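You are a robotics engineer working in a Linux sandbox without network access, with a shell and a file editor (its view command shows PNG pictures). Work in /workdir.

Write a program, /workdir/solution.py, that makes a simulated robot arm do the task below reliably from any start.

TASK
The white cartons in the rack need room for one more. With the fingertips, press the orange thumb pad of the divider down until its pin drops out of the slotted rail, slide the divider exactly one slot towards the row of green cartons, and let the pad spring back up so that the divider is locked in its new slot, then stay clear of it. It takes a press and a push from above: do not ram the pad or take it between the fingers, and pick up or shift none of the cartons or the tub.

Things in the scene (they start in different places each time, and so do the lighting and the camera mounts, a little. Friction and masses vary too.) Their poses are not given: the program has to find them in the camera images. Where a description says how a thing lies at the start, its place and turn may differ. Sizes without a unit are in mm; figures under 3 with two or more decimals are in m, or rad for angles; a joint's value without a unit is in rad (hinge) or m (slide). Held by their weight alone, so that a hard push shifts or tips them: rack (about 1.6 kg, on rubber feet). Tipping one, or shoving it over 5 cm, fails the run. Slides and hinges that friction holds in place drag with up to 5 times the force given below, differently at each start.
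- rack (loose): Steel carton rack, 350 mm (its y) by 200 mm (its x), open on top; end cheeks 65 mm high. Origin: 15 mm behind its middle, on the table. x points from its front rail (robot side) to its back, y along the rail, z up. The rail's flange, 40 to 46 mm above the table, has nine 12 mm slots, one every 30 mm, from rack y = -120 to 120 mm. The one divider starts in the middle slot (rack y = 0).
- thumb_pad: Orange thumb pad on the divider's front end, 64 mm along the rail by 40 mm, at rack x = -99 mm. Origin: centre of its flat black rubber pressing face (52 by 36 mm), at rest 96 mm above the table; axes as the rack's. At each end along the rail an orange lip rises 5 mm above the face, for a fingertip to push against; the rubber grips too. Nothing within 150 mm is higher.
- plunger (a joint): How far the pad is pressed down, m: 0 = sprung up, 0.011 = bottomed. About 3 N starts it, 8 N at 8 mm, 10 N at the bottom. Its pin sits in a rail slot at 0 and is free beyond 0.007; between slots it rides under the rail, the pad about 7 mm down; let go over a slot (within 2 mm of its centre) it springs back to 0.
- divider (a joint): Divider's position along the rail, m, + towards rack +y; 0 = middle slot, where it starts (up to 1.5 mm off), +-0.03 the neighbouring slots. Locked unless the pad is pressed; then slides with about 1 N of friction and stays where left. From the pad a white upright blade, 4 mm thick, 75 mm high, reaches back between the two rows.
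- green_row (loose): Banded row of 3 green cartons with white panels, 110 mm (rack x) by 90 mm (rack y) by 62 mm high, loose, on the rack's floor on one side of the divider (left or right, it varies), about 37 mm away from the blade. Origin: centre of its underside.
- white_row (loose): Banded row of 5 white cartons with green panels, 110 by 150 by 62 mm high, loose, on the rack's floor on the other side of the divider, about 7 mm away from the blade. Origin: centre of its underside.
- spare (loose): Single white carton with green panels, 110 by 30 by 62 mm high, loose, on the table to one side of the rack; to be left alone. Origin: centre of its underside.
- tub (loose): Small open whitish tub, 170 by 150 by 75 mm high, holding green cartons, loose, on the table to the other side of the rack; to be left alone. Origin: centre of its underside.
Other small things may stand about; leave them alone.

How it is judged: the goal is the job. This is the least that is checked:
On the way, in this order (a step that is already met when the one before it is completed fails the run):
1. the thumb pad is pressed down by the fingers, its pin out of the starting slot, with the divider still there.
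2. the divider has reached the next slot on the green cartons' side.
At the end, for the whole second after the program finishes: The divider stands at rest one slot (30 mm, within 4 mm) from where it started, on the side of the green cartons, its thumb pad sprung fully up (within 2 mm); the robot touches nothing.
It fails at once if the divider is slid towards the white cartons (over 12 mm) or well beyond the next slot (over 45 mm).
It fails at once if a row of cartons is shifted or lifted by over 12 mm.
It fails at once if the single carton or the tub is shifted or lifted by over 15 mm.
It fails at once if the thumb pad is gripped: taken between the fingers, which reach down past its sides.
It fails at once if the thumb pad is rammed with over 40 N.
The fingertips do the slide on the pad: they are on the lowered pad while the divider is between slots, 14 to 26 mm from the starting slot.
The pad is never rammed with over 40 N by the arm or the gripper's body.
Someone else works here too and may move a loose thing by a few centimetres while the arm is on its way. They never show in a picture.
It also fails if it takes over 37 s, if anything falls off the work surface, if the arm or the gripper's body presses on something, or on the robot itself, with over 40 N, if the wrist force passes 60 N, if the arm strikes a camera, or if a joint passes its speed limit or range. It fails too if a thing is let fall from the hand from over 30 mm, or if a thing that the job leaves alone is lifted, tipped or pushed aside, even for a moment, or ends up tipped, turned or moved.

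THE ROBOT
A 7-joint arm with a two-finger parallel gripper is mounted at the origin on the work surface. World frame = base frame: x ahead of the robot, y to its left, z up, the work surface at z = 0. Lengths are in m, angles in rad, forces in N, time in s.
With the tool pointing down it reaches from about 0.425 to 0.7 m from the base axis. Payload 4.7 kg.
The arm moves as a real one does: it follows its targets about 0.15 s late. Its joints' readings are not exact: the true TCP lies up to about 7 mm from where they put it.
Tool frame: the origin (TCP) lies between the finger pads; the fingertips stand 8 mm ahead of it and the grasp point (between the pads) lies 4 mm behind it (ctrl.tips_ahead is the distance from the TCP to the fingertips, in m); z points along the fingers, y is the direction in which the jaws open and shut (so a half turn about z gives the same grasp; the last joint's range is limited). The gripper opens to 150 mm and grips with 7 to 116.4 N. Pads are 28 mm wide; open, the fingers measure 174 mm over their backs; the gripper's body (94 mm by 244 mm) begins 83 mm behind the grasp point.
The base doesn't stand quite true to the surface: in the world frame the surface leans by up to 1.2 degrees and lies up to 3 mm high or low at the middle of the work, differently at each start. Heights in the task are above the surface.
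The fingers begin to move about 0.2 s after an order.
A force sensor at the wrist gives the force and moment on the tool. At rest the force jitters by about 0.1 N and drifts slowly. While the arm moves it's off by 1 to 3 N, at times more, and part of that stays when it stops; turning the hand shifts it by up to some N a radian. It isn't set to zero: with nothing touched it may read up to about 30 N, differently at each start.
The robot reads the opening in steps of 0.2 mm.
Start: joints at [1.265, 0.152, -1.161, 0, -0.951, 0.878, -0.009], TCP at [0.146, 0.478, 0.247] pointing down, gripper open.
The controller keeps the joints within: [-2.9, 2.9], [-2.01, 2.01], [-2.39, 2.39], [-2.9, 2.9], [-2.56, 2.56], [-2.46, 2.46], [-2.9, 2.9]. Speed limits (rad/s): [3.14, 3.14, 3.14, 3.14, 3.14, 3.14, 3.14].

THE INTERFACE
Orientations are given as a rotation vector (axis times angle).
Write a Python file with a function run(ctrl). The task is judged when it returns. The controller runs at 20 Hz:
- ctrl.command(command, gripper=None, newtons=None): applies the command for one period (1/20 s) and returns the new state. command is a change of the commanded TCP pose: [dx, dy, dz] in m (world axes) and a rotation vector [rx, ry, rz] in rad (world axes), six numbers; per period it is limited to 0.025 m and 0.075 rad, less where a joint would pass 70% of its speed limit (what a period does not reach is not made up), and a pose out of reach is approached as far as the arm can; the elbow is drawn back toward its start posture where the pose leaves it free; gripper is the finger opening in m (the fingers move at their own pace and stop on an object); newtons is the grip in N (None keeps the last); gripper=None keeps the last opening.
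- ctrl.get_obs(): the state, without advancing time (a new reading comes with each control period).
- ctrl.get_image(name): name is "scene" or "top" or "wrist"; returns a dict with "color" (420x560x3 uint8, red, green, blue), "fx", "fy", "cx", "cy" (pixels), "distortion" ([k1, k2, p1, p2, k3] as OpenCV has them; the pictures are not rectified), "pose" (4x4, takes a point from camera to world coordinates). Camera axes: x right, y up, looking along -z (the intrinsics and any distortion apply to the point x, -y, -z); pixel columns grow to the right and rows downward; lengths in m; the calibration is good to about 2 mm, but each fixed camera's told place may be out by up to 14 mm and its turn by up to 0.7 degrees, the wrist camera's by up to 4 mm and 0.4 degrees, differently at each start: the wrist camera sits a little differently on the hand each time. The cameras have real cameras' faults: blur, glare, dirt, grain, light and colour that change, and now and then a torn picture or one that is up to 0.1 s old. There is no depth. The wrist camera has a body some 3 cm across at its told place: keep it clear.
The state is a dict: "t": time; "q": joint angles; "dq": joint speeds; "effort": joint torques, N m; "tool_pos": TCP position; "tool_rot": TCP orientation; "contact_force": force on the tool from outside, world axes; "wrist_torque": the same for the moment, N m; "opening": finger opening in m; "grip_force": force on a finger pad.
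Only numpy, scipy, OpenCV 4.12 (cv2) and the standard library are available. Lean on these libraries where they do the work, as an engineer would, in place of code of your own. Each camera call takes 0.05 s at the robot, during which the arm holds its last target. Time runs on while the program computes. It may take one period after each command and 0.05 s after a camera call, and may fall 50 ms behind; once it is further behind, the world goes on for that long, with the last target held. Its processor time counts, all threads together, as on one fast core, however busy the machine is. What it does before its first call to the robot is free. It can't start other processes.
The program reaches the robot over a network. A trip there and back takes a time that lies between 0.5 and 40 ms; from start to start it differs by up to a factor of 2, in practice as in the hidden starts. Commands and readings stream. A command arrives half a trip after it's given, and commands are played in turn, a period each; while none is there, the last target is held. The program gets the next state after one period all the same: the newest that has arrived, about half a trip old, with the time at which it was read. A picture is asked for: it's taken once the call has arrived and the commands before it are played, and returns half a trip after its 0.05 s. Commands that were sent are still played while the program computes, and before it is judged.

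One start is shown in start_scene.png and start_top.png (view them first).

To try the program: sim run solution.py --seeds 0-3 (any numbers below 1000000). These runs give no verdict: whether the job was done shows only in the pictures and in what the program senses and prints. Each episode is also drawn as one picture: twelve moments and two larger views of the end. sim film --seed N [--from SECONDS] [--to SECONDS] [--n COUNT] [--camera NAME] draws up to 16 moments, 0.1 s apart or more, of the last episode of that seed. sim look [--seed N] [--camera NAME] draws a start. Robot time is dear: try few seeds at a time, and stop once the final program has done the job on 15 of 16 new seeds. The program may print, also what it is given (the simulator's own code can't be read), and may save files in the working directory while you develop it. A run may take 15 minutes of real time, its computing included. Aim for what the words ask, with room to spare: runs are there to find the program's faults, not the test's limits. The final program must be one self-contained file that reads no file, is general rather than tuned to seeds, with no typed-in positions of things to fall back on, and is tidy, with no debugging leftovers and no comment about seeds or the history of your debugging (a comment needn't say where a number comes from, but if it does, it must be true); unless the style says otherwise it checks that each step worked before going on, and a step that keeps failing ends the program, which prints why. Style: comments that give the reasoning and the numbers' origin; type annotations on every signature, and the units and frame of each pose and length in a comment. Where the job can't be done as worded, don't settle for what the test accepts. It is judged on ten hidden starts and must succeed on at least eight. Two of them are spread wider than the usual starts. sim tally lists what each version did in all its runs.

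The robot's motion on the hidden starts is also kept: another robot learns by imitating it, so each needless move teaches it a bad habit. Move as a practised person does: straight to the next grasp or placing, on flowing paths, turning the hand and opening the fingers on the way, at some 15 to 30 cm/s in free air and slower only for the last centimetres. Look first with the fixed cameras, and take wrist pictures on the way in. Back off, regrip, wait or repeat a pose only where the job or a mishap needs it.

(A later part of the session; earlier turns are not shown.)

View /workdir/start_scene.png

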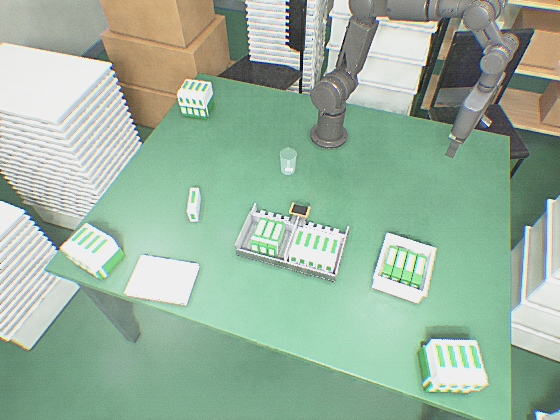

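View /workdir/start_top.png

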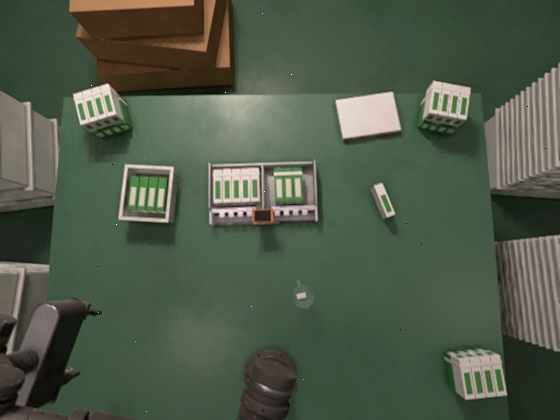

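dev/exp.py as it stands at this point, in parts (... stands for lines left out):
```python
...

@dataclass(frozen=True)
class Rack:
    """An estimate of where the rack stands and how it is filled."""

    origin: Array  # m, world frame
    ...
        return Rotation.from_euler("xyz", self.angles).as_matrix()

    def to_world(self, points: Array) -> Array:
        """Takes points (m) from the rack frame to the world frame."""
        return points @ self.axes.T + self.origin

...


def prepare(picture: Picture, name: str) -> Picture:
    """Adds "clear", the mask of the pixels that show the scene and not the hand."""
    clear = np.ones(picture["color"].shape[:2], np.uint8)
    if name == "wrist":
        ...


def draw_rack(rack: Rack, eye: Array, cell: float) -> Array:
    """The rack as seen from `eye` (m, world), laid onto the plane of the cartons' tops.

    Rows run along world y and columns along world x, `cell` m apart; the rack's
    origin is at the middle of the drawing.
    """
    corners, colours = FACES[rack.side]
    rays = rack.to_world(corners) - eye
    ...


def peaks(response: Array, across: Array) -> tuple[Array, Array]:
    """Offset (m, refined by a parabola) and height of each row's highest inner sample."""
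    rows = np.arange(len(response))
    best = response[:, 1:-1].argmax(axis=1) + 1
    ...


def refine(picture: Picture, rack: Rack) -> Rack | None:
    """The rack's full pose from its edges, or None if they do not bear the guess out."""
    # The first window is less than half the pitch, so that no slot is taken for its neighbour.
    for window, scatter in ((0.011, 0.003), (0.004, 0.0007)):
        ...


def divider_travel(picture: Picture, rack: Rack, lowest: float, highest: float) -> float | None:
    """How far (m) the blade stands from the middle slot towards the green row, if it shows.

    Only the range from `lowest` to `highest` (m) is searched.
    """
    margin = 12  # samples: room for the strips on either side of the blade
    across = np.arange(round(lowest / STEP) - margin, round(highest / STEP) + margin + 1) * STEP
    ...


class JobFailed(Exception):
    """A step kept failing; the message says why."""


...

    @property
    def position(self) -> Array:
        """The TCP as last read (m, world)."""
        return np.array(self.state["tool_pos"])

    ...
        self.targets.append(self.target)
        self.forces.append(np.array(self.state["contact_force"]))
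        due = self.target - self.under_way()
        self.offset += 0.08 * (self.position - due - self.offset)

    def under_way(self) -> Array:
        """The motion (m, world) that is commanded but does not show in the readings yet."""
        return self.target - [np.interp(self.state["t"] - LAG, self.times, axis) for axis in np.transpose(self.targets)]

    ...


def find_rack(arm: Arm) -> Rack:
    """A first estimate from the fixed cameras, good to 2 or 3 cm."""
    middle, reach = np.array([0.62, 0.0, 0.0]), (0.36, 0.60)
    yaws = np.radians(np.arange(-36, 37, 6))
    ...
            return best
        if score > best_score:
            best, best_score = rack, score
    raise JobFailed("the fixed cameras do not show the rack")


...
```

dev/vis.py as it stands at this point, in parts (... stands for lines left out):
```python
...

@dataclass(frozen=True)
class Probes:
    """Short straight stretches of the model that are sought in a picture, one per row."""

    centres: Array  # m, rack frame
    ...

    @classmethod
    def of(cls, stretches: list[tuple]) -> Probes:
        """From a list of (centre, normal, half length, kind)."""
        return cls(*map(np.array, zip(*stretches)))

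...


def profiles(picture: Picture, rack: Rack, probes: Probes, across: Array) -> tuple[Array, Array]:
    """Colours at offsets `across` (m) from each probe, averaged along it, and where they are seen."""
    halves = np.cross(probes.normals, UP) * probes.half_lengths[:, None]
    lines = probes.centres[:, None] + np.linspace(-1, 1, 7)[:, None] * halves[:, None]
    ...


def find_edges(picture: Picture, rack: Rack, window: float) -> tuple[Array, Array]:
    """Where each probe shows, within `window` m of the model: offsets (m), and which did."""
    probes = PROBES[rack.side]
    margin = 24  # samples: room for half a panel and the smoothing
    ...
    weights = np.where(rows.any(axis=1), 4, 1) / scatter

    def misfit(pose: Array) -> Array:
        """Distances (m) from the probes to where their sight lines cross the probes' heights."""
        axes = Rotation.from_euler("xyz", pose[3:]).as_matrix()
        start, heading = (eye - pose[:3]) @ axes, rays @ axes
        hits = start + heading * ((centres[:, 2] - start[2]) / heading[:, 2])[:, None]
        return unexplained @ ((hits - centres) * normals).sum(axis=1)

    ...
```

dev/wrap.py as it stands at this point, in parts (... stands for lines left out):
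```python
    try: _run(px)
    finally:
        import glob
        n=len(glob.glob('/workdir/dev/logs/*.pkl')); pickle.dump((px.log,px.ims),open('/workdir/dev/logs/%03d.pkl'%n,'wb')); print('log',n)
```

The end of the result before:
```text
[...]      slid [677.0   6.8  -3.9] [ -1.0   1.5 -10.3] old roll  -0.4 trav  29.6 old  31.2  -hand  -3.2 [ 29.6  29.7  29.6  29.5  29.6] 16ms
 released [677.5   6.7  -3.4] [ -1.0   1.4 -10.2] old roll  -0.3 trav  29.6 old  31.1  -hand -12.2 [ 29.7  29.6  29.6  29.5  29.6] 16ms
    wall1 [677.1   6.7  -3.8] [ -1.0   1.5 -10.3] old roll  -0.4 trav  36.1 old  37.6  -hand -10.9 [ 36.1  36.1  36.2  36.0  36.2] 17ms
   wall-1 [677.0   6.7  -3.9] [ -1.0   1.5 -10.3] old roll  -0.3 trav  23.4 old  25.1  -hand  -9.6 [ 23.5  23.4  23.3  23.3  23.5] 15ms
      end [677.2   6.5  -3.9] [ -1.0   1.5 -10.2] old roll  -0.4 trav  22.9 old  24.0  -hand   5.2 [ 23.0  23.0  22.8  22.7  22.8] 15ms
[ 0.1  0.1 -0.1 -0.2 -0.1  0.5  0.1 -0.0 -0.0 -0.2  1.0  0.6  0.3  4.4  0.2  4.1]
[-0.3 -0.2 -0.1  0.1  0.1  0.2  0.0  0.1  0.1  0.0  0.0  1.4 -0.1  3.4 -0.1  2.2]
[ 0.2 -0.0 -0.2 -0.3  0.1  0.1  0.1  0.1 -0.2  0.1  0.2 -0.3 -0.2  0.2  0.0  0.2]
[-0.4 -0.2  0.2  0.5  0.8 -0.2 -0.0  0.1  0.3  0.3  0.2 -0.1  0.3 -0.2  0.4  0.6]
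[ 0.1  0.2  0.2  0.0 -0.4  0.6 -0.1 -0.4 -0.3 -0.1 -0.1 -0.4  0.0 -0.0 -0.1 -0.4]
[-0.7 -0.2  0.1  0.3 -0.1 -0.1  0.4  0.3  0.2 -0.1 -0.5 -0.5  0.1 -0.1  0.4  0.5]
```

```bash
cd /workdir; cat > solution.py <<'E'
"""Moves the rack's divider one slot towards the green cartons with the closed fingertips.

A fixed camera finds the rack; wrist pictures on the way in refine that and catch a rack
that has been moved. The fingertips then press the pad, slide it, let it up and leave.
The joints have play (up to 2 cm between command and hand), so the press and the slide
are steered by the robot's readings, and the outcome is checked by camera and by force.

Lengths are in m, angles in rad, forces in N and times in s throughout.
"""
from __future__ import annotations

from dataclasses import dataclass, replace
from typing import Any

import cv2
import numpy as np
from scipy.integrate import cumulative_trapezoid
from scipy.interpolate import BPoly, CubicHermiteSpline
from scipy.ndimage import gaussian_filter1d
from scipy.optimize import least_squares
from scipy.spatial.transform import Rotation

cv2.setNumThreads(1)  # all threads' time is charged, so more threads gain nothing

Array = np.ndarray
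Picture = dict[str, Any]  # as ctrl.get_image returns it
UP = np.array([0.0, 0.0, 1.0])


class JobFailed(Exception):
    """A step kept failing; the message says why."""


# ------------------------------------------------------------------ the rack's shape
# In m, rack frame. From the task's description:
PITCH = 0.030  # from one slot to the next
SLOT = 0.012  # a slot's width
START_PLAY = 0.0015  # how far off the middle the divider may start
PAD = np.array([-0.099, 0.0, 0.096])  # centre of the pressing face, divider in the middle
STROKE = 0.011  # of the pad, to the bottom
HALF_LENGTH = 0.175  # to the outer faces of the end cheeks
FRONT_X, BACK_X = -0.115, 0.085
CHEEK_TOP, RAIL_TOP, BLADE_TOP = 0.065, 0.046, 0.075
BLADE = 0.004  # its thickness
CARTON = 0.030  # a carton's width
# Where each row begins, counted towards the green side (gap plus half the blade), and its cartons.
WHITE_ROW, GREEN_ROW = (-0.009 - 5 * CARTON, 5), (0.039, 3)
# Measured in wrist pictures:
BACK_TOP, LOW_CHEEK_TOP, CARTON_TOP = 0.040, 0.050, 0.067  # the cheeks step down by the rail
RAIL_BACK_X, TEETH_X = -0.065, (-0.095, -0.079)  # the rail's rear edge; its slotted part
ROW_FRONT_X = -0.050  # where the rows begin, give or take 5 mm
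PANEL = 0.018  # width of the panel on a carton's top


@dataclass(frozen=True)
class Rack:
    """An estimate of where the rack stands and how it is filled."""

    origin: Array  # m, world frame
    angles: Array  # rad: roll, pitch and yaw about the world's x, y and z
    side: int  # +1 if the green row is towards rack +y, else -1

    @property
    def axes(self) -> Array:
        """The rack's x, y and z as columns, world frame."""
        return Rotation.from_euler("xyz", self.angles).as_matrix()

    @property
    def to_green(self) -> Array:
        """Unit vector along the rail towards the green row, world frame."""
        return self.axes[:, 1] * self.side

    def to_world(self, points: Array) -> Array:
        """Takes points (m) from the rack frame to the world frame."""
        return points @ self.axes.T + self.origin

    def from_world(self, points: Array) -> Array:
        """Takes points (m) from the world frame to the rack frame."""
        return (points - self.origin) @ self.axes


# ------------------------------------------------------------------ camera geometry
def project(picture: Picture, points: Array) -> Array:
    """Pixels (column, row) of points (m, world); any leading shape is kept."""
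    pose = picture["pose"]
    local = ((points - pose[:3, 3]) @ pose[:3, :3]).astype(np.float32)
    depth = np.maximum(-local[..., 2], 1e-3)
    x, y = local[..., 0] / depth, -local[..., 1] / depth
    # Written out because cv2.projectPoints also builds a Jacobian for every point,
    # which is wasted time on whole grids.
    k1, k2, p1, p2, k3 = map(float, picture["distortion"])
    r2 = x * x + y * y
    radial = 1 + r2 * (k1 + r2 * (k2 + r2 * k3))
    u = x * radial + 2 * p1 * x * y + p2 * (r2 + 2 * x * x)
    v = y * radial + 2 * p2 * x * y + p1 * (r2 + 2 * y * y)
    return np.stack([u * picture["fx"] + picture["cx"], v * picture["fy"] + picture["cy"]], -1)


def prepare(picture: Picture, name: str) -> Picture:
    """Adds "clear", the mask of the pixels that show the scene and not the hand."""
    clear = np.ones(picture["color"].shape[:2], np.uint8)
    if name == "wrist":
        # Measured in wrist pictures, with a few pixels to spare for the mount's play.
        clear[255:] = 0  # the gripper's body
        clear[177:, 210:303] = 0  # the bracket, which hides the fingertips and the pad
    return {**picture, "color": picture["color"].astype(np.float32), "clear": clear}


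def sample(picture: Picture, points: Array) -> tuple[Array, Array]:
    """Colours at a 2-D grid of points (m, world), and which of them the camera can see."""
    pixels = project(picture, points).astype(np.float32)
    colours = cv2.remap(picture["color"], pixels, None, cv2.INTER_LINEAR)
    return colours, cv2.remap(picture["clear"], pixels, None, cv2.INTER_NEAREST) > 0


# ------------------------------------------------------------------ coarse search
# Rough RGB values will do, since the match is a normalised correlation.
TABLE, FLOOR, STEEL = (75, 120, 90), (95, 95, 100), (170, 170, 175)
WHITE, GREEN, ORANGE, BLACK = (225, 225, 225), (70, 150, 70), (220, 120, 70), (40, 40, 40)


def rack_faces(side: int) -> tuple[Array, list[tuple[int, int, int]]]:
    """The rack's top faces, lowest first: corners (n x 4 x 3; m, rack frame) and colours."""
    # Each face is x0, x1, y0, y1, z and colour, with y counted towards the green row.
    # The floor is drawn at half the walls' height, so that it stands in for them too.
    faces = [(FRONT_X, BACK_X, -HALF_LENGTH, HALF_LENGTH, BACK_TOP / 2, FLOOR),
             (TEETH_X[1], RAIL_BACK_X, -HALF_LENGTH, HALF_LENGTH, RAIL_TOP, STEEL)]
    faces += [(*TEETH_X, y + SLOT / 2, y + PITCH - SLOT / 2, RAIL_TOP, STEEL) for y in np.arange(-5, 5) * PITCH]
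    faces += [(FRONT_X, BACK_X, y, y + 0.006, CHEEK_TOP, STEEL) for y in (-HALF_LENGTH, HALF_LENGTH - 0.006)]
    x = ROW_FRONT_X
    for (y0, count), body, panel in ((WHITE_ROW, WHITE, GREEN), (GREEN_ROW, GREEN, WHITE)):
        faces.append((x, x + 0.110, y0, y0 + count * CARTON, CARTON_TOP, body))
        # The band's and the panels' places along the carton are measured in wrist pictures.
        faces.append((x + 0.086, x + 0.097, y0, y0 + count * CARTON, CARTON_TOP, WHITE))
        faces += [(x + 0.012, x + 0.072, y - PANEL / 2, y + PANEL / 2, CARTON_TOP, panel)
                  for y in y0 + CARTON * (np.arange(count) + 0.5)]
    faces += [(PAD[0], 0.076, -BLADE / 2, BLADE / 2, BLADE_TOP, WHITE),
              (PAD[0] - 0.020, PAD[0] + 0.020, -0.032, 0.032, PAD[2], ORANGE),
              (PAD[0] - 0.018, PAD[0] + 0.018, -0.026, 0.026, PAD[2], BLACK)]
    corners = np.array([[(x0, y0, z), (x1, y0, z), (x1, y1, z), (x0, y1, z)] for x0, x1, y0, y1, z, _ in faces])
    return corners * [1, side, 1], [face[5] for face in faces]


FACES = {side: rack_faces(side) for side in (1, -1)}


def opponent(colours: Array) -> Array:
    """Brightness, greenness and orangeness; colour is stressed, being weaker than brightness."""
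    mix = np.array([[1 / 3, 1 / 3, 1 / 3], [-1, 2, -1], [1, 0, -1]], np.float32)
    return cv2.transform(colours.astype(np.float32), mix)


def draw_rack(rack: Rack, eye: Array, cell: float) -> Array:
    """The rack as seen from `eye` (m, world), laid onto the plane of the cartons' tops.

    Columns run along world x and rows along world y, `cell` m apart, with the rack's
    origin in the middle.
    """
    corners, colours = FACES[rack.side]
    rays = rack.to_world(corners) - eye
    on_plane = eye + rays * (rack.origin[2] + CARTON_TOP - eye[2]) / rays[..., 2:]
    offsets = (on_plane - rack.origin)[..., :2] / cell
    half = np.ceil(np.abs(offsets).max(axis=(0, 1))).astype(int) + 1
    size = 2 * half + 1
    fine = 3  # drawn finer and then shrunk, so that thin parts keep their weight
    canvas = np.full((size[1] * fine, size[0] * fine, 3), TABLE, np.uint8)
    for polygon, colour in zip(np.rint((offsets + half + 0.5) * fine - 0.5).astype(np.int32), colours):
        cv2.fillConvexPoly(canvas, polygon, colour)
    return opponent(cv2.resize(canvas, tuple(size), interpolation=cv2.INTER_AREA))


def search(picture: Picture, around: Array, reach: tuple[float, float], yaws: Array,
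           cell: float) -> tuple[Rack, float]:
    """The rack (place, yaw, green side) that matches the picture best, and its correlation.

    The area searched is centred on `around` (m, world, on the table) and extends by `reach`
    (m) along world x and y; `yaws` are in rad and `cell` is the grid's step in m.
    """
    xs, ys = (around[i] + np.arange(-reach[i], reach[i], cell) for i in (0, 1))
    grid = np.stack([*np.meshgrid(xs, ys), np.full((len(ys), len(xs)), around[2] + CARTON_TOP)], -1)
    colours, seen = sample(picture, grid)
    plan = opponent(colours)
    plan[~seen] = plan[seen].mean(axis=0) if seen.any() else 0  # hidden parts favour no match
    matches = []
    for side in (1, -1):
        for yaw in yaws:
            rack = Rack(around, np.array([0.0, 0.0, yaw]), side)
            drawing = draw_rack(rack, picture["pose"][:3, 3], cell)
            _, score, _, (col, row) = cv2.minMaxLoc(cv2.matchTemplate(plan, drawing, cv2.TM_CCOEFF_NORMED))
            origin = np.array([xs[col + drawing.shape[1] // 2], ys[row + drawing.shape[0] // 2], around[2]])
            matches.append((replace(rack, origin=origin), score))
    return max(matches, key=lambda match: match[1])


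# ------------------------------------------------------------------ fine fit
STEP = 0.0005  # m between samples across an edge: about half a wrist pixel


@dataclass(frozen=True)
class Probes:
    """Short straight stretches of the model that are sought in a picture, one per row."""

    centres: Array  # m, rack frame
    normals: Array  # horizontal unit vectors, rack frame
    half_lengths: Array  # m
    kinds: Array  # what each looks like: see find_edges

    @classmethod
    def of(cls, stretches: list[tuple]) -> Probes:
        """From a list of (centre, normal, half length, kind)."""
        return cls(*map(np.array, zip(*stretches)))

    @property
    def on_panel(self) -> Array:
        """Which probes lie on the loose cartons rather than on the steel."""
        return np.char.endswith(self.kinds, "panel")


def rack_probes(side: int) -> Probes:
    """The steel's edges, which place the rack, and the cartons' panels, which show its tilt.

    The tilt matters: through perspective, a degree of roll shifts the cheeks' midpoint
    against the blade by 2 mm, which is all the play the pin has.
    """
    stretches = []
    for s in (1, -1):
        stretches += [((x, s * HALF_LENGTH, CHEEK_TOP), (0, s, 0), 0.012, "outline")
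                      for x in np.linspace(-0.045, 0.063, 5)]
        stretches.append(((-0.090, s * HALF_LENGTH, LOW_CHEEK_TOP), (0, s, 0), 0.012, "outline"))
        stretches += [((BACK_X, s * y, BACK_TOP), (1, 0, 0), 0.012, "outline") for y in np.linspace(0.02, 0.14, 4)]
        for y in s * PITCH * np.array([2, 3, 4]):  # the inner slots are behind the pad
            # A slot's walls show as well, so its opening seems to lie 2 mm below the top.
            stretches.append(((np.mean(TEETH_X), y, RAIL_TOP - 0.002), (0, 1, 0), 0.004, "slot"))
            stretches.append(((TEETH_X[0], y + s * PITCH / 2, RAIL_TOP), (-1, 0, 0), 0.005, "tooth"))
    for kind, (y0, count) in (("green panel", WHITE_ROW), ("white panel", GREEN_ROW)):
        stretches += [((ROW_FRONT_X + x, side * (y0 + (i + 0.5) * CARTON), CARTON_TOP), (0, 1, 0), 0.008, kind)
                      for i in range(count) for x in (0.028, 0.056)]
    return Probes.of(stretches)


PROBES = {side: rack_probes(side) for side in (1, -1)}


def profiles(picture: Picture, rack: Rack, probes: Probes, across: Array) -> tuple[Array, Array]:
    """Colours at offsets `across` (m) from each probe, averaged along it, and where they are seen."""
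    halves = np.cross(probes.normals, UP) * probes.half_lengths[:, None]
    lines = probes.centres[:, None] + np.linspace(-1, 1, 7)[:, None] * halves[:, None]
    points = lines[:, :, None] + (across[:, None] * probes.normals[:, None])[:, None]
    colours, seen = sample(picture, rack.to_world(points).reshape(-1, len(across), 3))
    return colours.reshape(points.shape).mean(axis=1), seen.reshape(points.shape[:3]).all(axis=1)


def brightness(colours: Array) -> Array:
    """Grey level, lifted by 20 so that the grain in dark parts does not dominate ratios."""
    return colours.mean(axis=-1) + 20


def stripe(slope: Array, width: float) -> Array:
    """Response to a bright stripe `width` m wide: the slope is up before it and down after."""
    half = round(width / 2 / STEP)
    return np.sqrt(np.maximum(np.roll(slope, half, axis=1), 0) * np.maximum(-np.roll(slope, -half, axis=1), 0))


def peaks(response: Array, across: Array) -> tuple[Array, Array]:
    """Offset (m, refined by a parabola) and height of each row's highest inner sample."""
    rows = np.arange(len(response))
    best = response[:, 1:-1].argmax(axis=1) + 1
    left, top, right = (response[rows, best + k] for k in (-1, 0, 1))
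    shift = np.clip(0.5 * (right - left) / np.maximum(2 * top - left - right, 1e-9), -1, 1)
    return across[best] + shift * STEP, top


def find_edges(picture: Picture, rack: Rack, window: float) -> tuple[Array, Array]:
    """Where each probe shows, within `window` m of the model: offsets (m), and which did."""
    probes = PROBES[rack.side]
    margin = 24  # samples: room for half a panel and the smoothing
    count = round(window / STEP) + margin
    across = np.arange(-count, count + 1) * STEP
    colours, seen = profiles(picture, rack, probes, across)
    # Ratios and logarithms, so that one threshold holds in dim and in bright light.
    green = (colours[..., 1] - colours[..., ::2].mean(axis=2)) / brightness(colours)
    brighter = gaussian_filter1d(np.log(brightness(colours)), 2.5, order=1)
    responses = {"outline": 4 * gaussian_filter1d(green, 2.5, order=1),  # steel, then green table
                 "tooth": -brighter,  # its top, then the darker floor
                 "slot": stripe(-brighter, SLOT),
                 "green panel": stripe(-brighter, PANEL),
                 "white panel": stripe(brighter, PANEL)}
    response = np.select([probes.kinds[:, None] == kind for kind in responses], list(responses.values()))
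    offsets, strength = peaks(response[:, margin:-margin], across[margin:-margin])
    extent = np.where(probes.on_panel, PANEL, SLOT) / 2 + 0.001  # this much must be in view
    in_view = (seen | (np.abs(across - offsets[:, None]) > extent[:, None])).all(axis=1)
    return offsets, in_view & (strength > 0.015)


def fit_pose(picture: Picture, rack: Rack, offsets: Array, found: Array, scatter: float) -> tuple[Rack, Array]:
    """The pose that puts the probes at their `offsets` (m), and each found one's misfit (m).

    Probes further off than `scatter` m count less and less.
    """
    probes = PROBES[rack.side]
    centres, normals, kinds = probes.centres[found], probes.normals[found], probes.kinds[found]
    eye = picture["pose"][:3, 3]
    rays = rack.to_world(centres + normals * offsets[found, None]) - eye
    # The rows are loose, so what a shift or turn of a row explains is taken out of the misfit.
    # What is left is the panels' spacing, which is far crisper than the steel and weighs more.
    rows = np.stack([kinds == "green panel", kinds == "white panel"], axis=1)
    loose = np.hstack([rows, rows * centres[:, :1]])
    unexplained = np.eye(len(kinds)) - loose @ np.linalg.pinv(loose)
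    weights = np.where(probes.on_panel[found], 4, 1) / scatter

    def misfit(pose: Array) -> Array:
        """Distances (m) from the probes to where their sight lines cross the probes' heights.

        `pose` is the origin (m, world) and then the angles (rad), as in Rack.
        """
        axes = Rotation.from_euler("xyz", pose[3:]).as_matrix()
        start, heading = (eye - pose[:3]) @ axes, rays @ axes
        hits = start + heading * ((centres[:, 2] - start[2]) / heading[:, 2])[:, None]
        return unexplained @ ((hits - centres) * normals).sum(axis=1)

    def residuals(pose: Array) -> Array:
        """Misfits, and weak pulls that keep the rack level (to 1.2 degrees) and near the guess."""
        return np.r_[misfit(pose) * weights, pose[3:5] / 0.02, (pose[:3] - rack.origin) / 0.03]

    pose = least_squares(residuals, np.r_[rack.origin, rack.angles], loss="cauchy",
                         x_scale=[1, 1, 1, 5, 5, 5], ftol=1e-4, max_nfev=15).x
    return Rack(pose[:3], pose[3:], rack.side), misfit(pose)


def refine(picture: Picture, rack: Rack) -> Rack | None:
    """The rack's full pose from its edges, or None if they do not bear the guess out."""
    # The first window is less than half the pitch, so that no slot is taken for its neighbour.
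    for window, scatter in ((0.011, 0.003), (0.005, 0.0007)):
        offsets, found = find_edges(picture, rack, window)
        if found.sum() < len(found) / 3:
            return None
        rack, misfit = fit_pose(picture, rack, offsets, found, scatter)
    probes = PROBES[rack.side]
    agreeing = ~probes.on_panel[found] & (np.abs(misfit) < 0.0015)
    fixes_y, left = probes.normals[found, 1] != 0, probes.centres[found, 1] > 0
    # The steel must agree on both sides of the divider, and in rack x too.
    groups = (fixes_y & left, fixes_y & ~left, ~fixes_y)
    return rack if min((agreeing & group).sum() for group in groups) >= 3 else None


def divider_travel(picture: Picture, rack: Rack, lowest: float, highest: float) -> float | None:
    """How far (m) the blade stands from the middle slot towards the green row, if it shows.

    Only travels from `lowest` to `highest` (m) are considered.
    """
    margin = 12  # samples: room for half the blade and the smoothing
    across = np.arange(round(lowest / STEP) - margin, round(highest / STEP) + margin + 1) * STEP
    probes = Probes.of([((x, 0, BLADE_TOP), (0, rack.side, 0), 0.009, "blade") for x in np.linspace(-0.035, 0.065, 6)])
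    colours, seen = profiles(picture, rack, probes, across)
    response = stripe(gaussian_filter1d(np.log(brightness(colours)), 1.5, order=1), BLADE)[seen.all(axis=1)]
    if len(response) < 3:
        return None
    # Averaging the roots favours a stripe that runs the whole length over a short glint.
    (travel,), (strength,) = peaks(np.sqrt(response).mean(axis=0, keepdims=True)[:, margin:-margin],
                                   across[margin:-margin])
    return float(travel) if strength ** 2 > 0.01 else None


# ------------------------------------------------------------------ the arm
PERIOD = 0.05
LAG = 0.17  # from a command to the reading that shows it: the arm's 0.15 s and the network


class Arm:
    """Steers the TCP, fingers shut, in the frame of the robot's own readings.

    The wrist camera's pose follows the same readings, so their error (up to 7 mm) cancels
    between the hand and whatever that camera has seen.
    """

    def __init__(self, ctrl: Any) -> None:
        self.ctrl = ctrl
        self.state = ctrl.get_obs()
        self.turn = Rotation.from_rotvec(self.state["tool_rot"])  # commanded, world frame
        self.times = [self.state["t"]] * 2
        self.targets = [self.position] * 2  # m, world: the running sum of the commands
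        self.forces = [np.array(self.state["contact_force"])]  # world frame, one per period
        self.offset = np.zeros(3)  # m, world: by how much the readings end up off the target

    @property
    def position(self) -> Array:
        """The TCP as last read (m, world)."""
        return np.array(self.state["tool_pos"], float)

    @property
    def target(self) -> Array:
        """The TCP as last commanded (m, world)."""
        return self.targets[-1]

    def under_way(self) -> Array:
        """The motion (m, world) that is commanded but does not show in the readings yet."""
        due = self.ctrl.get_obs()["t"] - LAG
        return self.target - [np.interp(due, self.times, axis) for axis in np.transpose(self.targets)]

    def force(self, periods: int = 1) -> Array:
        """Median of the last readings of the wrist force (world frame, not zeroed)."""
        return np.median(self.forces[-periods:], axis=0)

    def picture(self, name: str) -> Picture:
        """A picture from the named camera, ready for sampling."""
        picture = prepare(self.ctrl.get_image(name), name)
        self.state = self.ctrl.get_obs()
        return picture

    def step(self, target: Array, turn: Rotation | None = None) -> None:
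        """One period towards `target` (m, world) and, if given, `turn` (world frame)."""
        move = target - self.target
        twist = np.zeros(3) if turn is None else (turn * self.turn.inv()).as_rotvec()
        # Just inside the controller's limits, so that the sum of the commands stays true.
        move *= min(1.0, 0.0245 / max(np.linalg.norm(move), 1e-9))
        twist *= min(1.0, 0.07 / max(np.linalg.norm(twist), 1e-9))
        self.state = self.ctrl.command(np.r_[move, twist], gripper=0.0, newtons=20.0)
        self.turn = Rotation.from_rotvec(twist) * self.turn
        self.times.append(self.state["t"])
        self.targets.append(self.target + move)
        self.forces.append(np.array(self.state["contact_force"]))
        # Averaged over some 0.6 s, since LAG fits fast moves only roughly.
        self.offset += 0.08 * (self.position + self.under_way() - self.target - self.offset)

    def drift(self, velocity: Array) -> None:
        """One period at `velocity` (m/s, world)."""
        self.step(self.target + velocity * PERIOD)

    def settle(self) -> None:
        """Holds the target until the hand has caught up with it."""
        for _ in range(int(LAG / PERIOD) + 1):
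            self.step(self.target)

    def glide(self, goal: Array, turn: Rotation | None = None) -> None:
        """Flows from the present motion to rest at `goal` (m, world) and `turn` (world frame)."""
        # A cubic peaks at 1.5 times its mean speed, so this stays below 0.3 m/s.
        periods = round((0.35 + np.linalg.norm(goal - self.target) / 0.2) / PERIOD)
        path = CubicHermiteSpline([0, periods], [self.target, goal], [self.target - self.targets[-2], np.zeros(3)])
        first_turn = self.turn
        for tick in range(1, periods + 1):
            self.step(path(tick), None if turn is None else blend(first_turn, turn, ease(tick / periods)))
        self.settle()


def ease(share: Array | float) -> Array:
    """Rises from 0 to 1 as `share` does, with no speed at either end."""
    return 0.5 - 0.5 * np.cos(np.pi * np.clip(share, 0.0, 1.0))


def blend(first: Rotation, last: Rotation, share: Array | float) -> Rotation:
    """The orientation `share` of the way from `first` to `last`."""
    return Rotation.from_rotvec(share * (last * first.inv()).as_rotvec()) * first


# ------------------------------------------------------------------ looking
@dataclass(frozen=True)
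class View:
    """What is known after a look."""

    rack: Rack
    travel: float = 0.0  # m: the divider, from the middle slot towards the green row
    fresh: bool = False  # whether the last wrist picture showed the rack


def find_rack(arm: Arm) -> Rack:
    """A first estimate from the fixed cameras, good to 2 or 3 cm."""
    # The whole area ahead in which the arm could reach the pad (m, world).
    middle, reach = np.array([0.62, 0.0, 0.0]), (0.36, 0.60)
    yaws = np.radians(np.arange(-36, 37, 6))  # the front rail faces the robot
    previous = None
    for name in ("top", "scene") * 3:
        rack, score = search(arm.picture(name), middle, reach, yaws, 0.006)
        # The rack scores about 0.75, or 0.5 with the rows swapped. Glare can pull the true
        # match down that far as well; then the two cameras have to agree.
        if score > 0.6 or (previous is not None and previous.side == rack.side
                           and np.linalg.norm(previous.origin - rack.origin) < 0.05):
            return rack
        previous = rack
    raise JobFailed("the fixed cameras do not show the rack")


def look(arm: Arm, view: View, slip: float = 0.0) -> View:
    """`view` brought up to date by a wrist picture; what does not show is kept as it was.

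    The rack may have been moved by some 9 cm, and the divider may be `slip` m short of
    where the view has it.
    """
    picture = arm.picture("wrist")
    yaws = view.rack.angles[2] + np.radians([-10, -5, 0, 5, 10])
    coarse, _ = search(picture, view.rack.origin, (0.24, 0.29), yaws, 0.005)
    rack = refine(picture, coarse)
    if rack is None:
        return replace(view, fresh=False)
    # Not below -4 mm: further on, the white row's rim looks like a blade.
    travel = divider_travel(picture, rack, max(view.travel - slip - 0.005, -0.004), view.travel + 0.005)
    return View(rack, view.travel if travel is None else travel, True)


# ------------------------------------------------------------------ the way in
CRUISE, ARRIVAL, TOUCH_SPEED = 0.28, 0.06, 0.03  # m/s
HOVER = 0.020  # fingertips above the pad's face: clears the 5 mm lips and the camera's error
# As the hand turns from reaching out to going down, the joints' play carries it this much
# further out (seen in the readings), so it aims short of the pad's centre.
AIM_SHORT = 0.004


def hover_point(arm: Arm, view: View) -> Array:
    """The target (m, world) that puts the fingertips just above the pad."""
    local = PAD + [-AIM_SHORT, view.rack.side * view.travel, HOVER + arm.ctrl.tips_ahead]
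    return view.rack.to_world(local) - arm.offset


def hand_turn(rack: Rack) -> Rotation:
    """Fingers down, jaws along the rail, and the camera (on the tool's -x side) over the cartons."""
    return Rotation.from_euler("yz", [np.pi, rack.angles[2]])


def approach(arm: Arm, view: View) -> View:
    """One sweep from the start to just above the pad, bent by wrist pictures on the way."""
    start, first_turn, goal = arm.target, arm.turn, hover_point(arm, view)
    # The curve keeps its height at first, bows out so as not to cut inside the arm's
    # reach, and ends going straight down.
    bow = (start + goal)[:2] / np.linalg.norm((start + goal)[:2])
    bow *= (np.linalg.norm(start[:2]) + np.linalg.norm(goal[:2])) / 2
    controls = np.array([start, [*bow, start[2]], goal + 0.09 * UP, goal])
    curve = BPoly(controls[:, None], [0, 1])(np.linspace(0, 1, 200))
    arc = np.r_[0, np.cumsum(np.linalg.norm(np.diff(curve, axis=0), axis=1))]
    rise, fall = 0.6, 1.3  # s; the slow braking keeps the wrist from swinging in its play
    duration = (arc[-1] + CRUISE * rise / 2 + (CRUISE - ARRIVAL) * fall / 2) / CRUISE
    clock = np.linspace(0, duration, 200)
    speed = CRUISE * ease(clock / rise) - (CRUISE - ARRIVAL) * ease((clock - duration) / fall + 1)
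    covered = cumulative_trapezoid(speed, clock, initial=0)

    # The last picture comes as late as it can, in case someone moves the rack.
    looks = [duration - before for before in (1.1, 0.6, 0.05)]
    shift = np.zeros((2, 3))  # m, world: the goal's correction, smoothed once and twice
    aim, began = hand_turn(view.rack), arm.ctrl.get_obs()["t"]
    while looks:
        now = arm.ctrl.get_obs()["t"] - began + PERIOD
        looking = now >= looks[0]
        # A picture holds the target for about 0.08 s: half of that is made up beforehand.
        distance = np.interp(now + 0.04 * looking, clock, covered)
        shift[0] += 0.35 * (hover_point(arm, view) - goal - shift[0])
        shift[1] += 0.35 * (shift[0] - shift[1])
        aim = blend(aim, hand_turn(view.rack), 0.3)
        arm.step(np.array([np.interp(distance, arc, axis) for axis in curve.T]) + shift[1],
                 blend(first_turn, aim, ease(now / (duration - 0.9))))
        if looking:
            looks.pop(0)
            view = look(arm, replace(view, travel=0.0))
    return view


def line_up(arm: Arm, view: View) -> View:
    """Makes sure that the fingertips are over the pad; moves only if they are not."""
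    for attempt in range(6):
        miss = view.rack.axes.T @ (hover_point(arm, view) - arm.target)
        # The shut fingertips (28 by 24 mm) have room on the face (36 by 52 mm) for this much.
        if view.fresh and abs(miss[0]) < 0.006 and abs(miss[1]) < 0.007 and miss[2] > -0.015:
            return view
        # If the rack keeps failing to show, a higher view shows it in another light.
        higher = 0.06 if attempt >= 2 and not view.fresh else 0.0
        arm.glide(hover_point(arm, view) + higher * UP, hand_turn(view.rack))
        view = look(arm, view)
    raise JobFailed("the wrist camera does not show the rack steadily enough to find the pad")


# ------------------------------------------------------------------ on the pad
DEPTH = 0.009  # midway between where the pin comes free (7 mm) and the bottom (11 mm)
TOUCHING = 2.2  # N: above the sensor's noise on a slow move, below the 3 N that starts the pad
BOTTOMED = 12.0  # N: more than the spring's 10 N at the bottom
BLOCKED = 10.0  # N along the rail: twice the divider's greatest drag


@dataclass(frozen=True)
class Touch:
    """The fingertips' hold on the pad."""

    rack: Rack
    top: float  # m, rack z of the TCP when the fingertips touch the sprung-up pad
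    zero: Array  # the wrist force with nothing touched, world frame

    def depth(self, arm: Arm) -> float:
        """How far (m) the fingertips are below the sprung-up face."""
        return self.top - self.rack.from_world(arm.position)[2]


def press(arm: Arm, rack: Rack, to_bottom: bool) -> Touch | None:
    """Goes down onto the pad until its pin is free; None if no pad is felt.

    The depth is reckoned from the first touch or, with `to_bottom`, from the pad's stop,
    which also works when the pad is held down between two slots.
    """
    expected = PAD[2] + arm.ctrl.tips_ahead  # m, rack z of the TCP at the touch
    untouched = arm.forces[-3:]
    top = None
    for _ in range(120):
        zero = np.median(untouched[-9:], axis=0)
        push = (arm.force() - zero)[2]
        height = rack.from_world(arm.position)[2]
        heading_for = height + arm.under_way()[2]
        if push < TOUCHING:
            top = None  # an earlier rise was noise
            untouched.append(arm.force())
        elif top is None:
            top = height
        if (arm.force(2) - zero)[2] > BOTTOMED:
            return Touch(rack, height + STROKE, zero)
        if height < expected - STROKE - 0.009:  # any lower, and the blade's top is next
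            break
        if top is None:
            # Slows to the touching speed 8 mm above where the face should be.
            speed = np.clip(TOUCH_SPEED + 6 * (heading_for - expected - 0.008), TOUCH_SPEED, ARRIVAL)
        elif to_bottom:
            speed = 0.010
        elif top - height > DEPTH - 0.001 and push > 6.5:  # the spring gives 8 N there
            return Touch(rack, top, zero)
        else:
            speed = np.clip(8 * (DEPTH - (top - heading_for)), 0.003, TOUCH_SPEED)
        arm.drift(-speed * UP)
    return None


def slide(arm: Arm, touch: Touch, distance: float) -> tuple[float, bool]:
    """Moves the pressed pad by `distance` (m, towards the green row).

    Returns how far the hand went (m, likewise) and whether the pad let it.
    """
    way = touch.rack.to_green * np.sign(distance)
    start, free = arm.position, False
    # After the press, moving towards or away from the base reverses the shoulder or the elbow.
    # While that joint crosses its play, the hand dips by about 1.3 times that motion, up to
    # 4 to 6 mm in all (seen in the readings). Most of this is lifted out as it arises.
    dip_rate, dip_left = 1.3 * abs(way[:2] @ start[:2]) / np.linalg.norm(start[:2]), 0.0035
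    for tick in range(100):
        force = arm.force(2) - touch.zero
        to_go = abs(distance) - (arm.position + arm.under_way() - start) @ way
        free = -force @ way < BLOCKED
        if to_go < 0.0001 or not free:
            break
        speed = min(0.012 * (tick + 1), 0.04, 0.004 + 4.5 * to_go)
        lift = min(dip_rate * speed, dip_left / PERIOD)
        dip_left -= lift * PERIOD
        # The rest is left to feedback, with a gain (3/s) that the arm's lag allows.
        lift += np.clip(3 * (touch.depth(arm) - DEPTH) + 0.002 * max(force[2] - BOTTOMED, 0), -0.008, 0.012)
        arm.drift(speed * way + lift * UP)
    arm.settle()
    return (arm.position - start) @ touch.rack.to_green, free


def shift_divider(arm: Arm, view: View, touch: Touch, goal: float) -> tuple[View, bool]:
    """Slides the pressed pad until the blade is seen at travel `goal` (m); says if it is there."""
    for _ in range(3):  # more than one only if the fingertips slip
        moved, free = slide(arm, touch, goal - view.travel)
        view = look(arm, replace(view, travel=view.travel + moved), slip=max(moved, 0.0))
        if abs(view.travel - goal) < 0.001:  # half of the pin's play
            return view, True
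        if not free:
            break
    return view, False


def release(arm: Arm, touch: Touch) -> bool:
    """Lets the pad up and leaves it; True if it followed the fingertips all the way up."""
    # The slide has left the target ahead of the hand, which would flick it into the lip as it
    # comes free. That lead is taken back, but only once the pin can be in its slot.
    along = touch.rack.to_green
    lead = 0.7 * (arm.target + touch.rack.axes[:, 1] * 0 + arm.free_offset - arm.position) @ along
    pushed, clear = [], []  # upward forces in the top half of the stroke, and above it
    for tick in range(60):
        back = np.clip(lead / PERIOD, -0.04, 0.04) if touch.depth(arm) < 0.0075 else 0.0
        lead -= back * PERIOD
        arm.drift(min(0.015 * (tick + 1), TOUCH_SPEED) * UP - back * along)
        depth = touch.depth(arm)
        if 0.0005 < depth < 0.0045:
            pushed.append(arm.force()[2])
        elif depth < -0.0015:
            clear.append(arm.force()[2])
        if len(clear) == 2:
            # A pad that rises pushes with 3 to 6 N here; one under the rail stays 7 mm down.
            return bool(pushed) and np.median(pushed) - max(np.mean(clear), touch.zero[2]) > 2.0
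    raise JobFailed("the hand does not come off the pad")


# ------------------------------------------------------------------ the job
CLEARANCE = 0.07  # how far the hand rises from the pad at the end


def move_divider(arm: Arm) -> None:
    """Does the job, or raises JobFailed."""
    view = approach(arm, View(find_rack(arm)))
    view = replace(view, travel=np.clip(view.travel, -START_PLAY, START_PLAY))
    # If the pin finds no slot where the camera puts it, it is sought 2 mm to either side.
    goals = [PITCH, PITCH + 0.002, PITCH - 0.002]
    why = ""
    for attempt in range(4):
        view = line_up(arm, view)
        touch = press(arm, view.rack, to_bottom=attempt > 0)
        sprung = False
        if touch is None:
            why = "no pad was felt under the fingertips"
        else:
            view = look(arm, view)
            off_centre = view.rack.from_world(arm.position) - PAD - [0, view.rack.side * view.travel, 0]
            there = False
            if np.abs(off_centre[:2]).max() < 0.014:  # otherwise the rack has been moved meanwhile
                view, there = shift_divider(arm, view, touch, goals[0])
            sprung = release(arm, touch)
            why = "the pad did not spring up" if there else "the divider did not slide to the next slot"
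            if there and not sprung:
                goals.append(goals.pop(0))
        # Locked, and nearer to the next slot than the pin's play and the camera's error allow.
        done = sprung and abs(view.travel - PITCH) < 0.004
        arm.glide(arm.target + CLEARANCE * UP if done else hover_point(arm, view))
        view = look(arm, view, slip=max(view.travel, 0.0))
        if done and abs(view.travel - PITCH) < 0.004:
            print(f"Done: the divider is locked {view.travel * 1000:.1f} mm from the middle slot.")
            return
        print(f"Try {attempt + 1} failed: {why}.")
    raise JobFailed(why)


def run(ctrl: Any) -> None:
    """Entry point."""
    arm = Arm(ctrl)
    try:
        move_divider(arm)
    except JobFailed as failure:
        print(f"Stopped: {failure}.")
E
python3 - <<'E'
s=open('/workdir/solution.py').read()
s=s.replace("(arm.target + touch.rack.axes[:, 1] * 0 + arm.free_offset - arm.position)","(arm.target + touch.offset - arm.position)")
s=s.replace("""    zero: Array  # the wrist force with nothing touched, world frame
""","""    zero: Array  # the wrist force with nothing touched, world frame
    offset: Array  # m, world: the arm's offset before any sideways load
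""").replace("Touch(rack, height + STROKE, zero)","Touch(rack, height + STROKE, zero, arm.offset)").replace("Touch(rack, top, zero)","Touch(rack, top, zero, arm.offset)")
s=s.replace("self.offset += 0.08 * (","self.offset = self.offset + 0.08 * (")
open('/workdir/solution.py','w').write(s)
E
cat > dev/wrap.py <<'E'

np.set_printoptions(suppress=True,precision=1,floatmode='fixed')
_look,_press,_slide,_release,_find=look,press,slide,release,find_rack
def find_rack(arm):
    r=_find(arm); print('fixed',r.origin*1e3,round(np.degrees(r.angles[2])),r.side,'t %.2f'%arm.ctrl.get_obs()['t']); return r
def look(arm,view,slip=0.):
    v=_look(arm,view,slip); print(' look %.2f'%arm.state['t'],v.fresh,v.rack.origin*1e3,np.degrees(v.rack.angles),'trav %.1f'%(v.travel*1e3),'(kept)'*(v.travel==view.travel),'hand',(v.rack.from_world(arm.position)-PAD-[0,v.rack.side*v.travel,.008])*1e3); return v
def press(arm,rack,to_bottom):
    t=_press(arm,rack,to_bottom)
    print('press',t and 'top %.1f depth %.1f F %s'%((t.top-.104)*1e3,t.depth(arm)*1e3,arm.force()-t.zero)); return t
def slide(arm,touch,d):
    n=len(arm.forces); m=len(arm.ctrl.log); r=_slide(arm,touch,d); F=np.array(arm.forces[n:])-touch.zero
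    D=[touch.top-touch.rack.from_world(o['tool_pos'])[2] for c,o in arm.ctrl.log[m:]]
    print('slide %.1f -> %.1f %s Fz %.1f..%.1f drag %.1f/%.1f depth %.1f..%.1f'%(d*1e3,r[0]*1e3,r[1],F[:,2].min(),F[:,2].max(),np.median(np.abs(F@touch.rack.to_green)[-15:]),np.abs(F@touch.rack.to_green).max(),min(D)*1e3,max(D)*1e3)); return r
def release(arm,touch):
    m=len(arm.ctrl.log); p=arm.position; r=_release(arm,touch)
    print('release',r,' '.join('%.0f:%.1f'%((touch.top-touch.rack.from_world(o['tool_pos'])[2])*1e3,o['contact_force'][2]-touch.zero[2]) for c,o in arm.ctrl.log[m:][-11:]),'side %.1f'%((arm.position-p)@touch.rack.to_green*1e3)); return r
_run=run
def run(ctrl):
    import pickle,os
    class Px:
        tips_ahead=ctrl.tips_ahead
        def __init__(s): s.log=[];s.ims=[]
        def get_obs(s): return ctrl.get_obs()
        def command(s,c,**k):
            o=ctrl.command(c,**k); s.log.append((np.array(c),o)); return o
        def get_image(s,n):
            p=ctrl.get_image(n); s.ims.append(dict(p,name=n,obs=ctrl.get_obs(),tag='')); return p
    px=Px()
    try: _run(px)
    finally:
        for n in range(1000):
            try: f=open('/workdir/dev/logs/%03d.pkl'%n,'xb'); break
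            except FileExistsError: pass
        pickle.dump((px.log,px.ims),f); print('log',n)
E
cat solution.py dev/wrap.py > dev/exp.py; sim run dev/exp.py --seeds 5,6,11,19
```

```text
seed 5: stopped at 3.88 s: the program stopped with an error, or used up its computing time (3.88 s, 0.12 s of it while the program computed)
  peaks (forces smoothed over 0.04 s; joint_speed as a share of its limit): {'wrist_N': 13.09, 'joint_speed': 0.27}
  printed:
    Traceback (most recent call last):
      File "/workdir/dev/exp.py", line 760, in run
        try: _run(px)
             ~~~~^^^^
      File "/workdir/dev/exp.py", line 728, in run
        move_divider(arm)
        ~~~~~~~~~~~~^^^^^
      File "/workdir/dev/exp.py", line 704, in move_divider
        view = look(arm, view)
      File "/workdir/dev/exp.py", line 737, in look
        v=_look(arm,view,slip); print(' look %.2f'%arm.state['t'],v.fresh,v.rack.origin*1e3,np.degrees(v.rack.angles),'trav %.1f'%(v.travel*1e3),'(kept)'*(v.travel==view.travel),'hand',(v.rack.from_world(arm.position)-PAD-[0,v.rack.side*v.travel,.008])*1e3); return v
                                                                                                                                                 ~~~~~~~~^^~~~~~~~~~~~~~~~~~~~~~~
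    TypeError: can't multiply sequence by non-int of type 'numpy.bool'
    fixed [590.0 156.0   0.0] -6 1 t 0.15
     look 1.79 True [589.3 154.1  -1.4] [ 0.2  1.3 -6.7] trav 0.0 (kept) hand [-110.0  100.0  113.7]
     look 2.28 True [588.9 156.4  -1.9] [ 0.7  1.1 -5.8] trav 0.1  hand [-24.4  23.5  76.7]
     look 2.83 True [588.5 157.0  -1.7] [ 0.7  1.2 -5.7] trav -0.6  hand [-1.8 -3.4 22.6]
    press top -0.5 depth 8.2 F [-4.2  5.2  7.6]
    log 5
seed 6: stopped at 4.27 s: the program stopped with an error, or used up its computing time (4.27 s, 0.1 s of it while the program computed)
  peaks (forces smoothed over 0.04 s; joint_speed as a share of its limit): {'wrist_N': 11.03, 'joint_speed': 0.29}
  printed:
    Traceback (most recent call last):
      File "/workdir/dev/exp.py", line 760, in run
        try: _run(px)
             ~~~~^^^^
      File "/workdir/dev/exp.py", line 728, in run
        move_divider(arm)
        ~~~~~~~~~~~~^^^^^
      File "/workdir/dev/exp.py", line 704, in move_divider
        view = look(arm, view)
      File "/workdir/dev/exp.py", line 737, in look
        v=_look(arm,view,slip); print(' look %.2f'%arm.state['t'],v.fresh,v.rack.origin*1e3,np.degrees(v.rack.angles),'trav %.1f'%(v.travel*1e3),'(kept)'*(v.travel==view.travel),'hand',(v.rack.from_world(arm.position)-PAD-[0,v.rack.side*v.travel,.008])*1e3); return v
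                                                                                                                                                 ~~~~~~~~^^~~~~~~~~~~~~~~~~~~~~~~
    TypeError: can't multiply sequence by non-int of type 'numpy.bool'
    fixed [542.0  54.0   0.0] -6 1 t 0.17
     look 1.98 True [534.0  57.0   6.0] [ 0.6  1.1 -3.5] trav 0.0 (kept) hand [-69.8 127.5  99.6]
     look 2.47 True [536.0  57.6   2.8] [ 0.3  1.7 -3.2] trav -0.9  hand [-22.3  28.5  74.4]
     look 3.01 True [535.3  58.0   2.6] [ 0.3  1.9 -3.1] trav -1.0  hand [-3.7 -1.0 23.8]
    press top -4.8 depth 8.3 F [-1.9  0.1  8.7]
    log 8
seed 11: stopped at 4.07 s: the program stopped with an error, or used up its computing time (4.07 s, 0.11 s of it while the program computed)
  peaks (forces smoothed over 0.04 s; joint_speed as a share of its limit): {'wrist_N': 11.79, 'joint_speed': 0.23}
  printed:
    Traceback (most recent call last):
      File "/workdir/dev/exp.py", line 760, in run
        try: _run(px)
             ~~~~^^^^
      File "/workdir/dev/exp.py", line 728, in run
        move_divider(arm)
        ~~~~~~~~~~~~^^^^^
      File "/workdir/dev/exp.py", line 704, in move_divider
        view = look(arm, view)
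      File "/workdir/dev/exp.py", line 737, in look
        v=_look(arm,view,slip); print(' look %.2f'%arm.state['t'],v.fresh,v.rack.origin*1e3,np.degrees(v.rack.angles),'trav %.1f'%(v.travel*1e3),'(kept)'*(v.travel==view.travel),'hand',(v.rack.from_world(arm.position)-PAD-[0,v.rack.side*v.travel,.008])*1e3); return v
                                                                                                                                                 ~~~~~~~~^^~~~~~~~~~~~~~~~~~~~~~~
    TypeError: can't multiply sequence by non-int of type 'numpy.bool'
    fixed [524.0  72.0   0.0] -12 1 t 0.17
     look 1.81 True [528.4  72.2  -0.1] [ -0.2   1.0 -12.3] trav 0.0 (kept) hand [-104.6  114.3  109.3]
     look 2.33 True [530.9  71.8  -6.5] [ -0.5   0.7 -12.0] trav -0.8  hand [-28.3  25.0  81.7]
     look 2.87 True [530.4  72.6  -7.4] [ -0.7   0.4 -11.9] trav -0.7  hand [-0.4 -2.2 28.8]
    press top -0.2 depth 8.3 F [-1.7 -0.1  8.6]
    log 7
seed 19: stopped at 4.04 s: the program stopped with an error, or used up its computing time (4.04 s, 0.17 s of it while the program computed)
  peaks (forces smoothed over 0.04 s; joint_speed as a share of its limit): {'wrist_N': 12.46, 'joint_speed': 0.26}
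  printed:
    Traceback (most recent call last):
      File "/workdir/dev/exp.py", line 760, in run
        try: _run(px)
             ~~~~^^^^
      File "/workdir/dev/exp.py", line 728, in run
        move_divider(arm)
        ~~~~~~~~~~~~^^^^^
      File "/workdir/dev/exp.py", line 704, in move_divider
        view = look(arm, view)
      File "/workdir/dev/exp.py", line 737, in look
        v=_look(arm,view,slip); print(' look %.2f'%arm.state['t'],v.fresh,v.rack.origin*1e3,np.degrees(v.rack.angles),'trav %.1f'%(v.travel*1e3),'(kept)'*(v.travel==view.travel),'hand',(v.rack.from_world(arm.position)-PAD-[0,v.rack.side*v.travel,.008])*1e3); return v
                                                                                                                                                 ~~~~~~~~^^~~~~~~~~~~~~~~~~~~~~~~
    TypeError: can't multiply sequence by non-int of type 'numpy.bool'
    fixed [626.0 210.0   0.0] -12 1 t 0.18
     look 1.77 True [610.8 195.1   5.5] [ -0.6   0.7 -12.9] trav 0.0 (kept) hand [-123.5   80.5  106.2]
     look 2.28 True [612.6 196.8   2.0] [  0.8   0.3 -11.4] trav -0.9  hand [-21.5  27.7  79.4]
     look 2.83 True [611.3 197.5   1.3] [  0.6   0.2 -11.3] trav -1.2  hand [ 3.8 -3.5 25.4]
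    press top -2.9 depth 8.2 F [-2.1 -0.4  8.9]
    log 6
seed 5 drawn, picture: /workdir/pics/film_11_5.png
seed 6 drawn, picture: /workdir/pics/film_11_6.png
seed 11 drawn, picture: /workdir/pics/film_11_11.png
seed 19 drawn, picture: /workdir/pics/film_11_19.png
4 run
```

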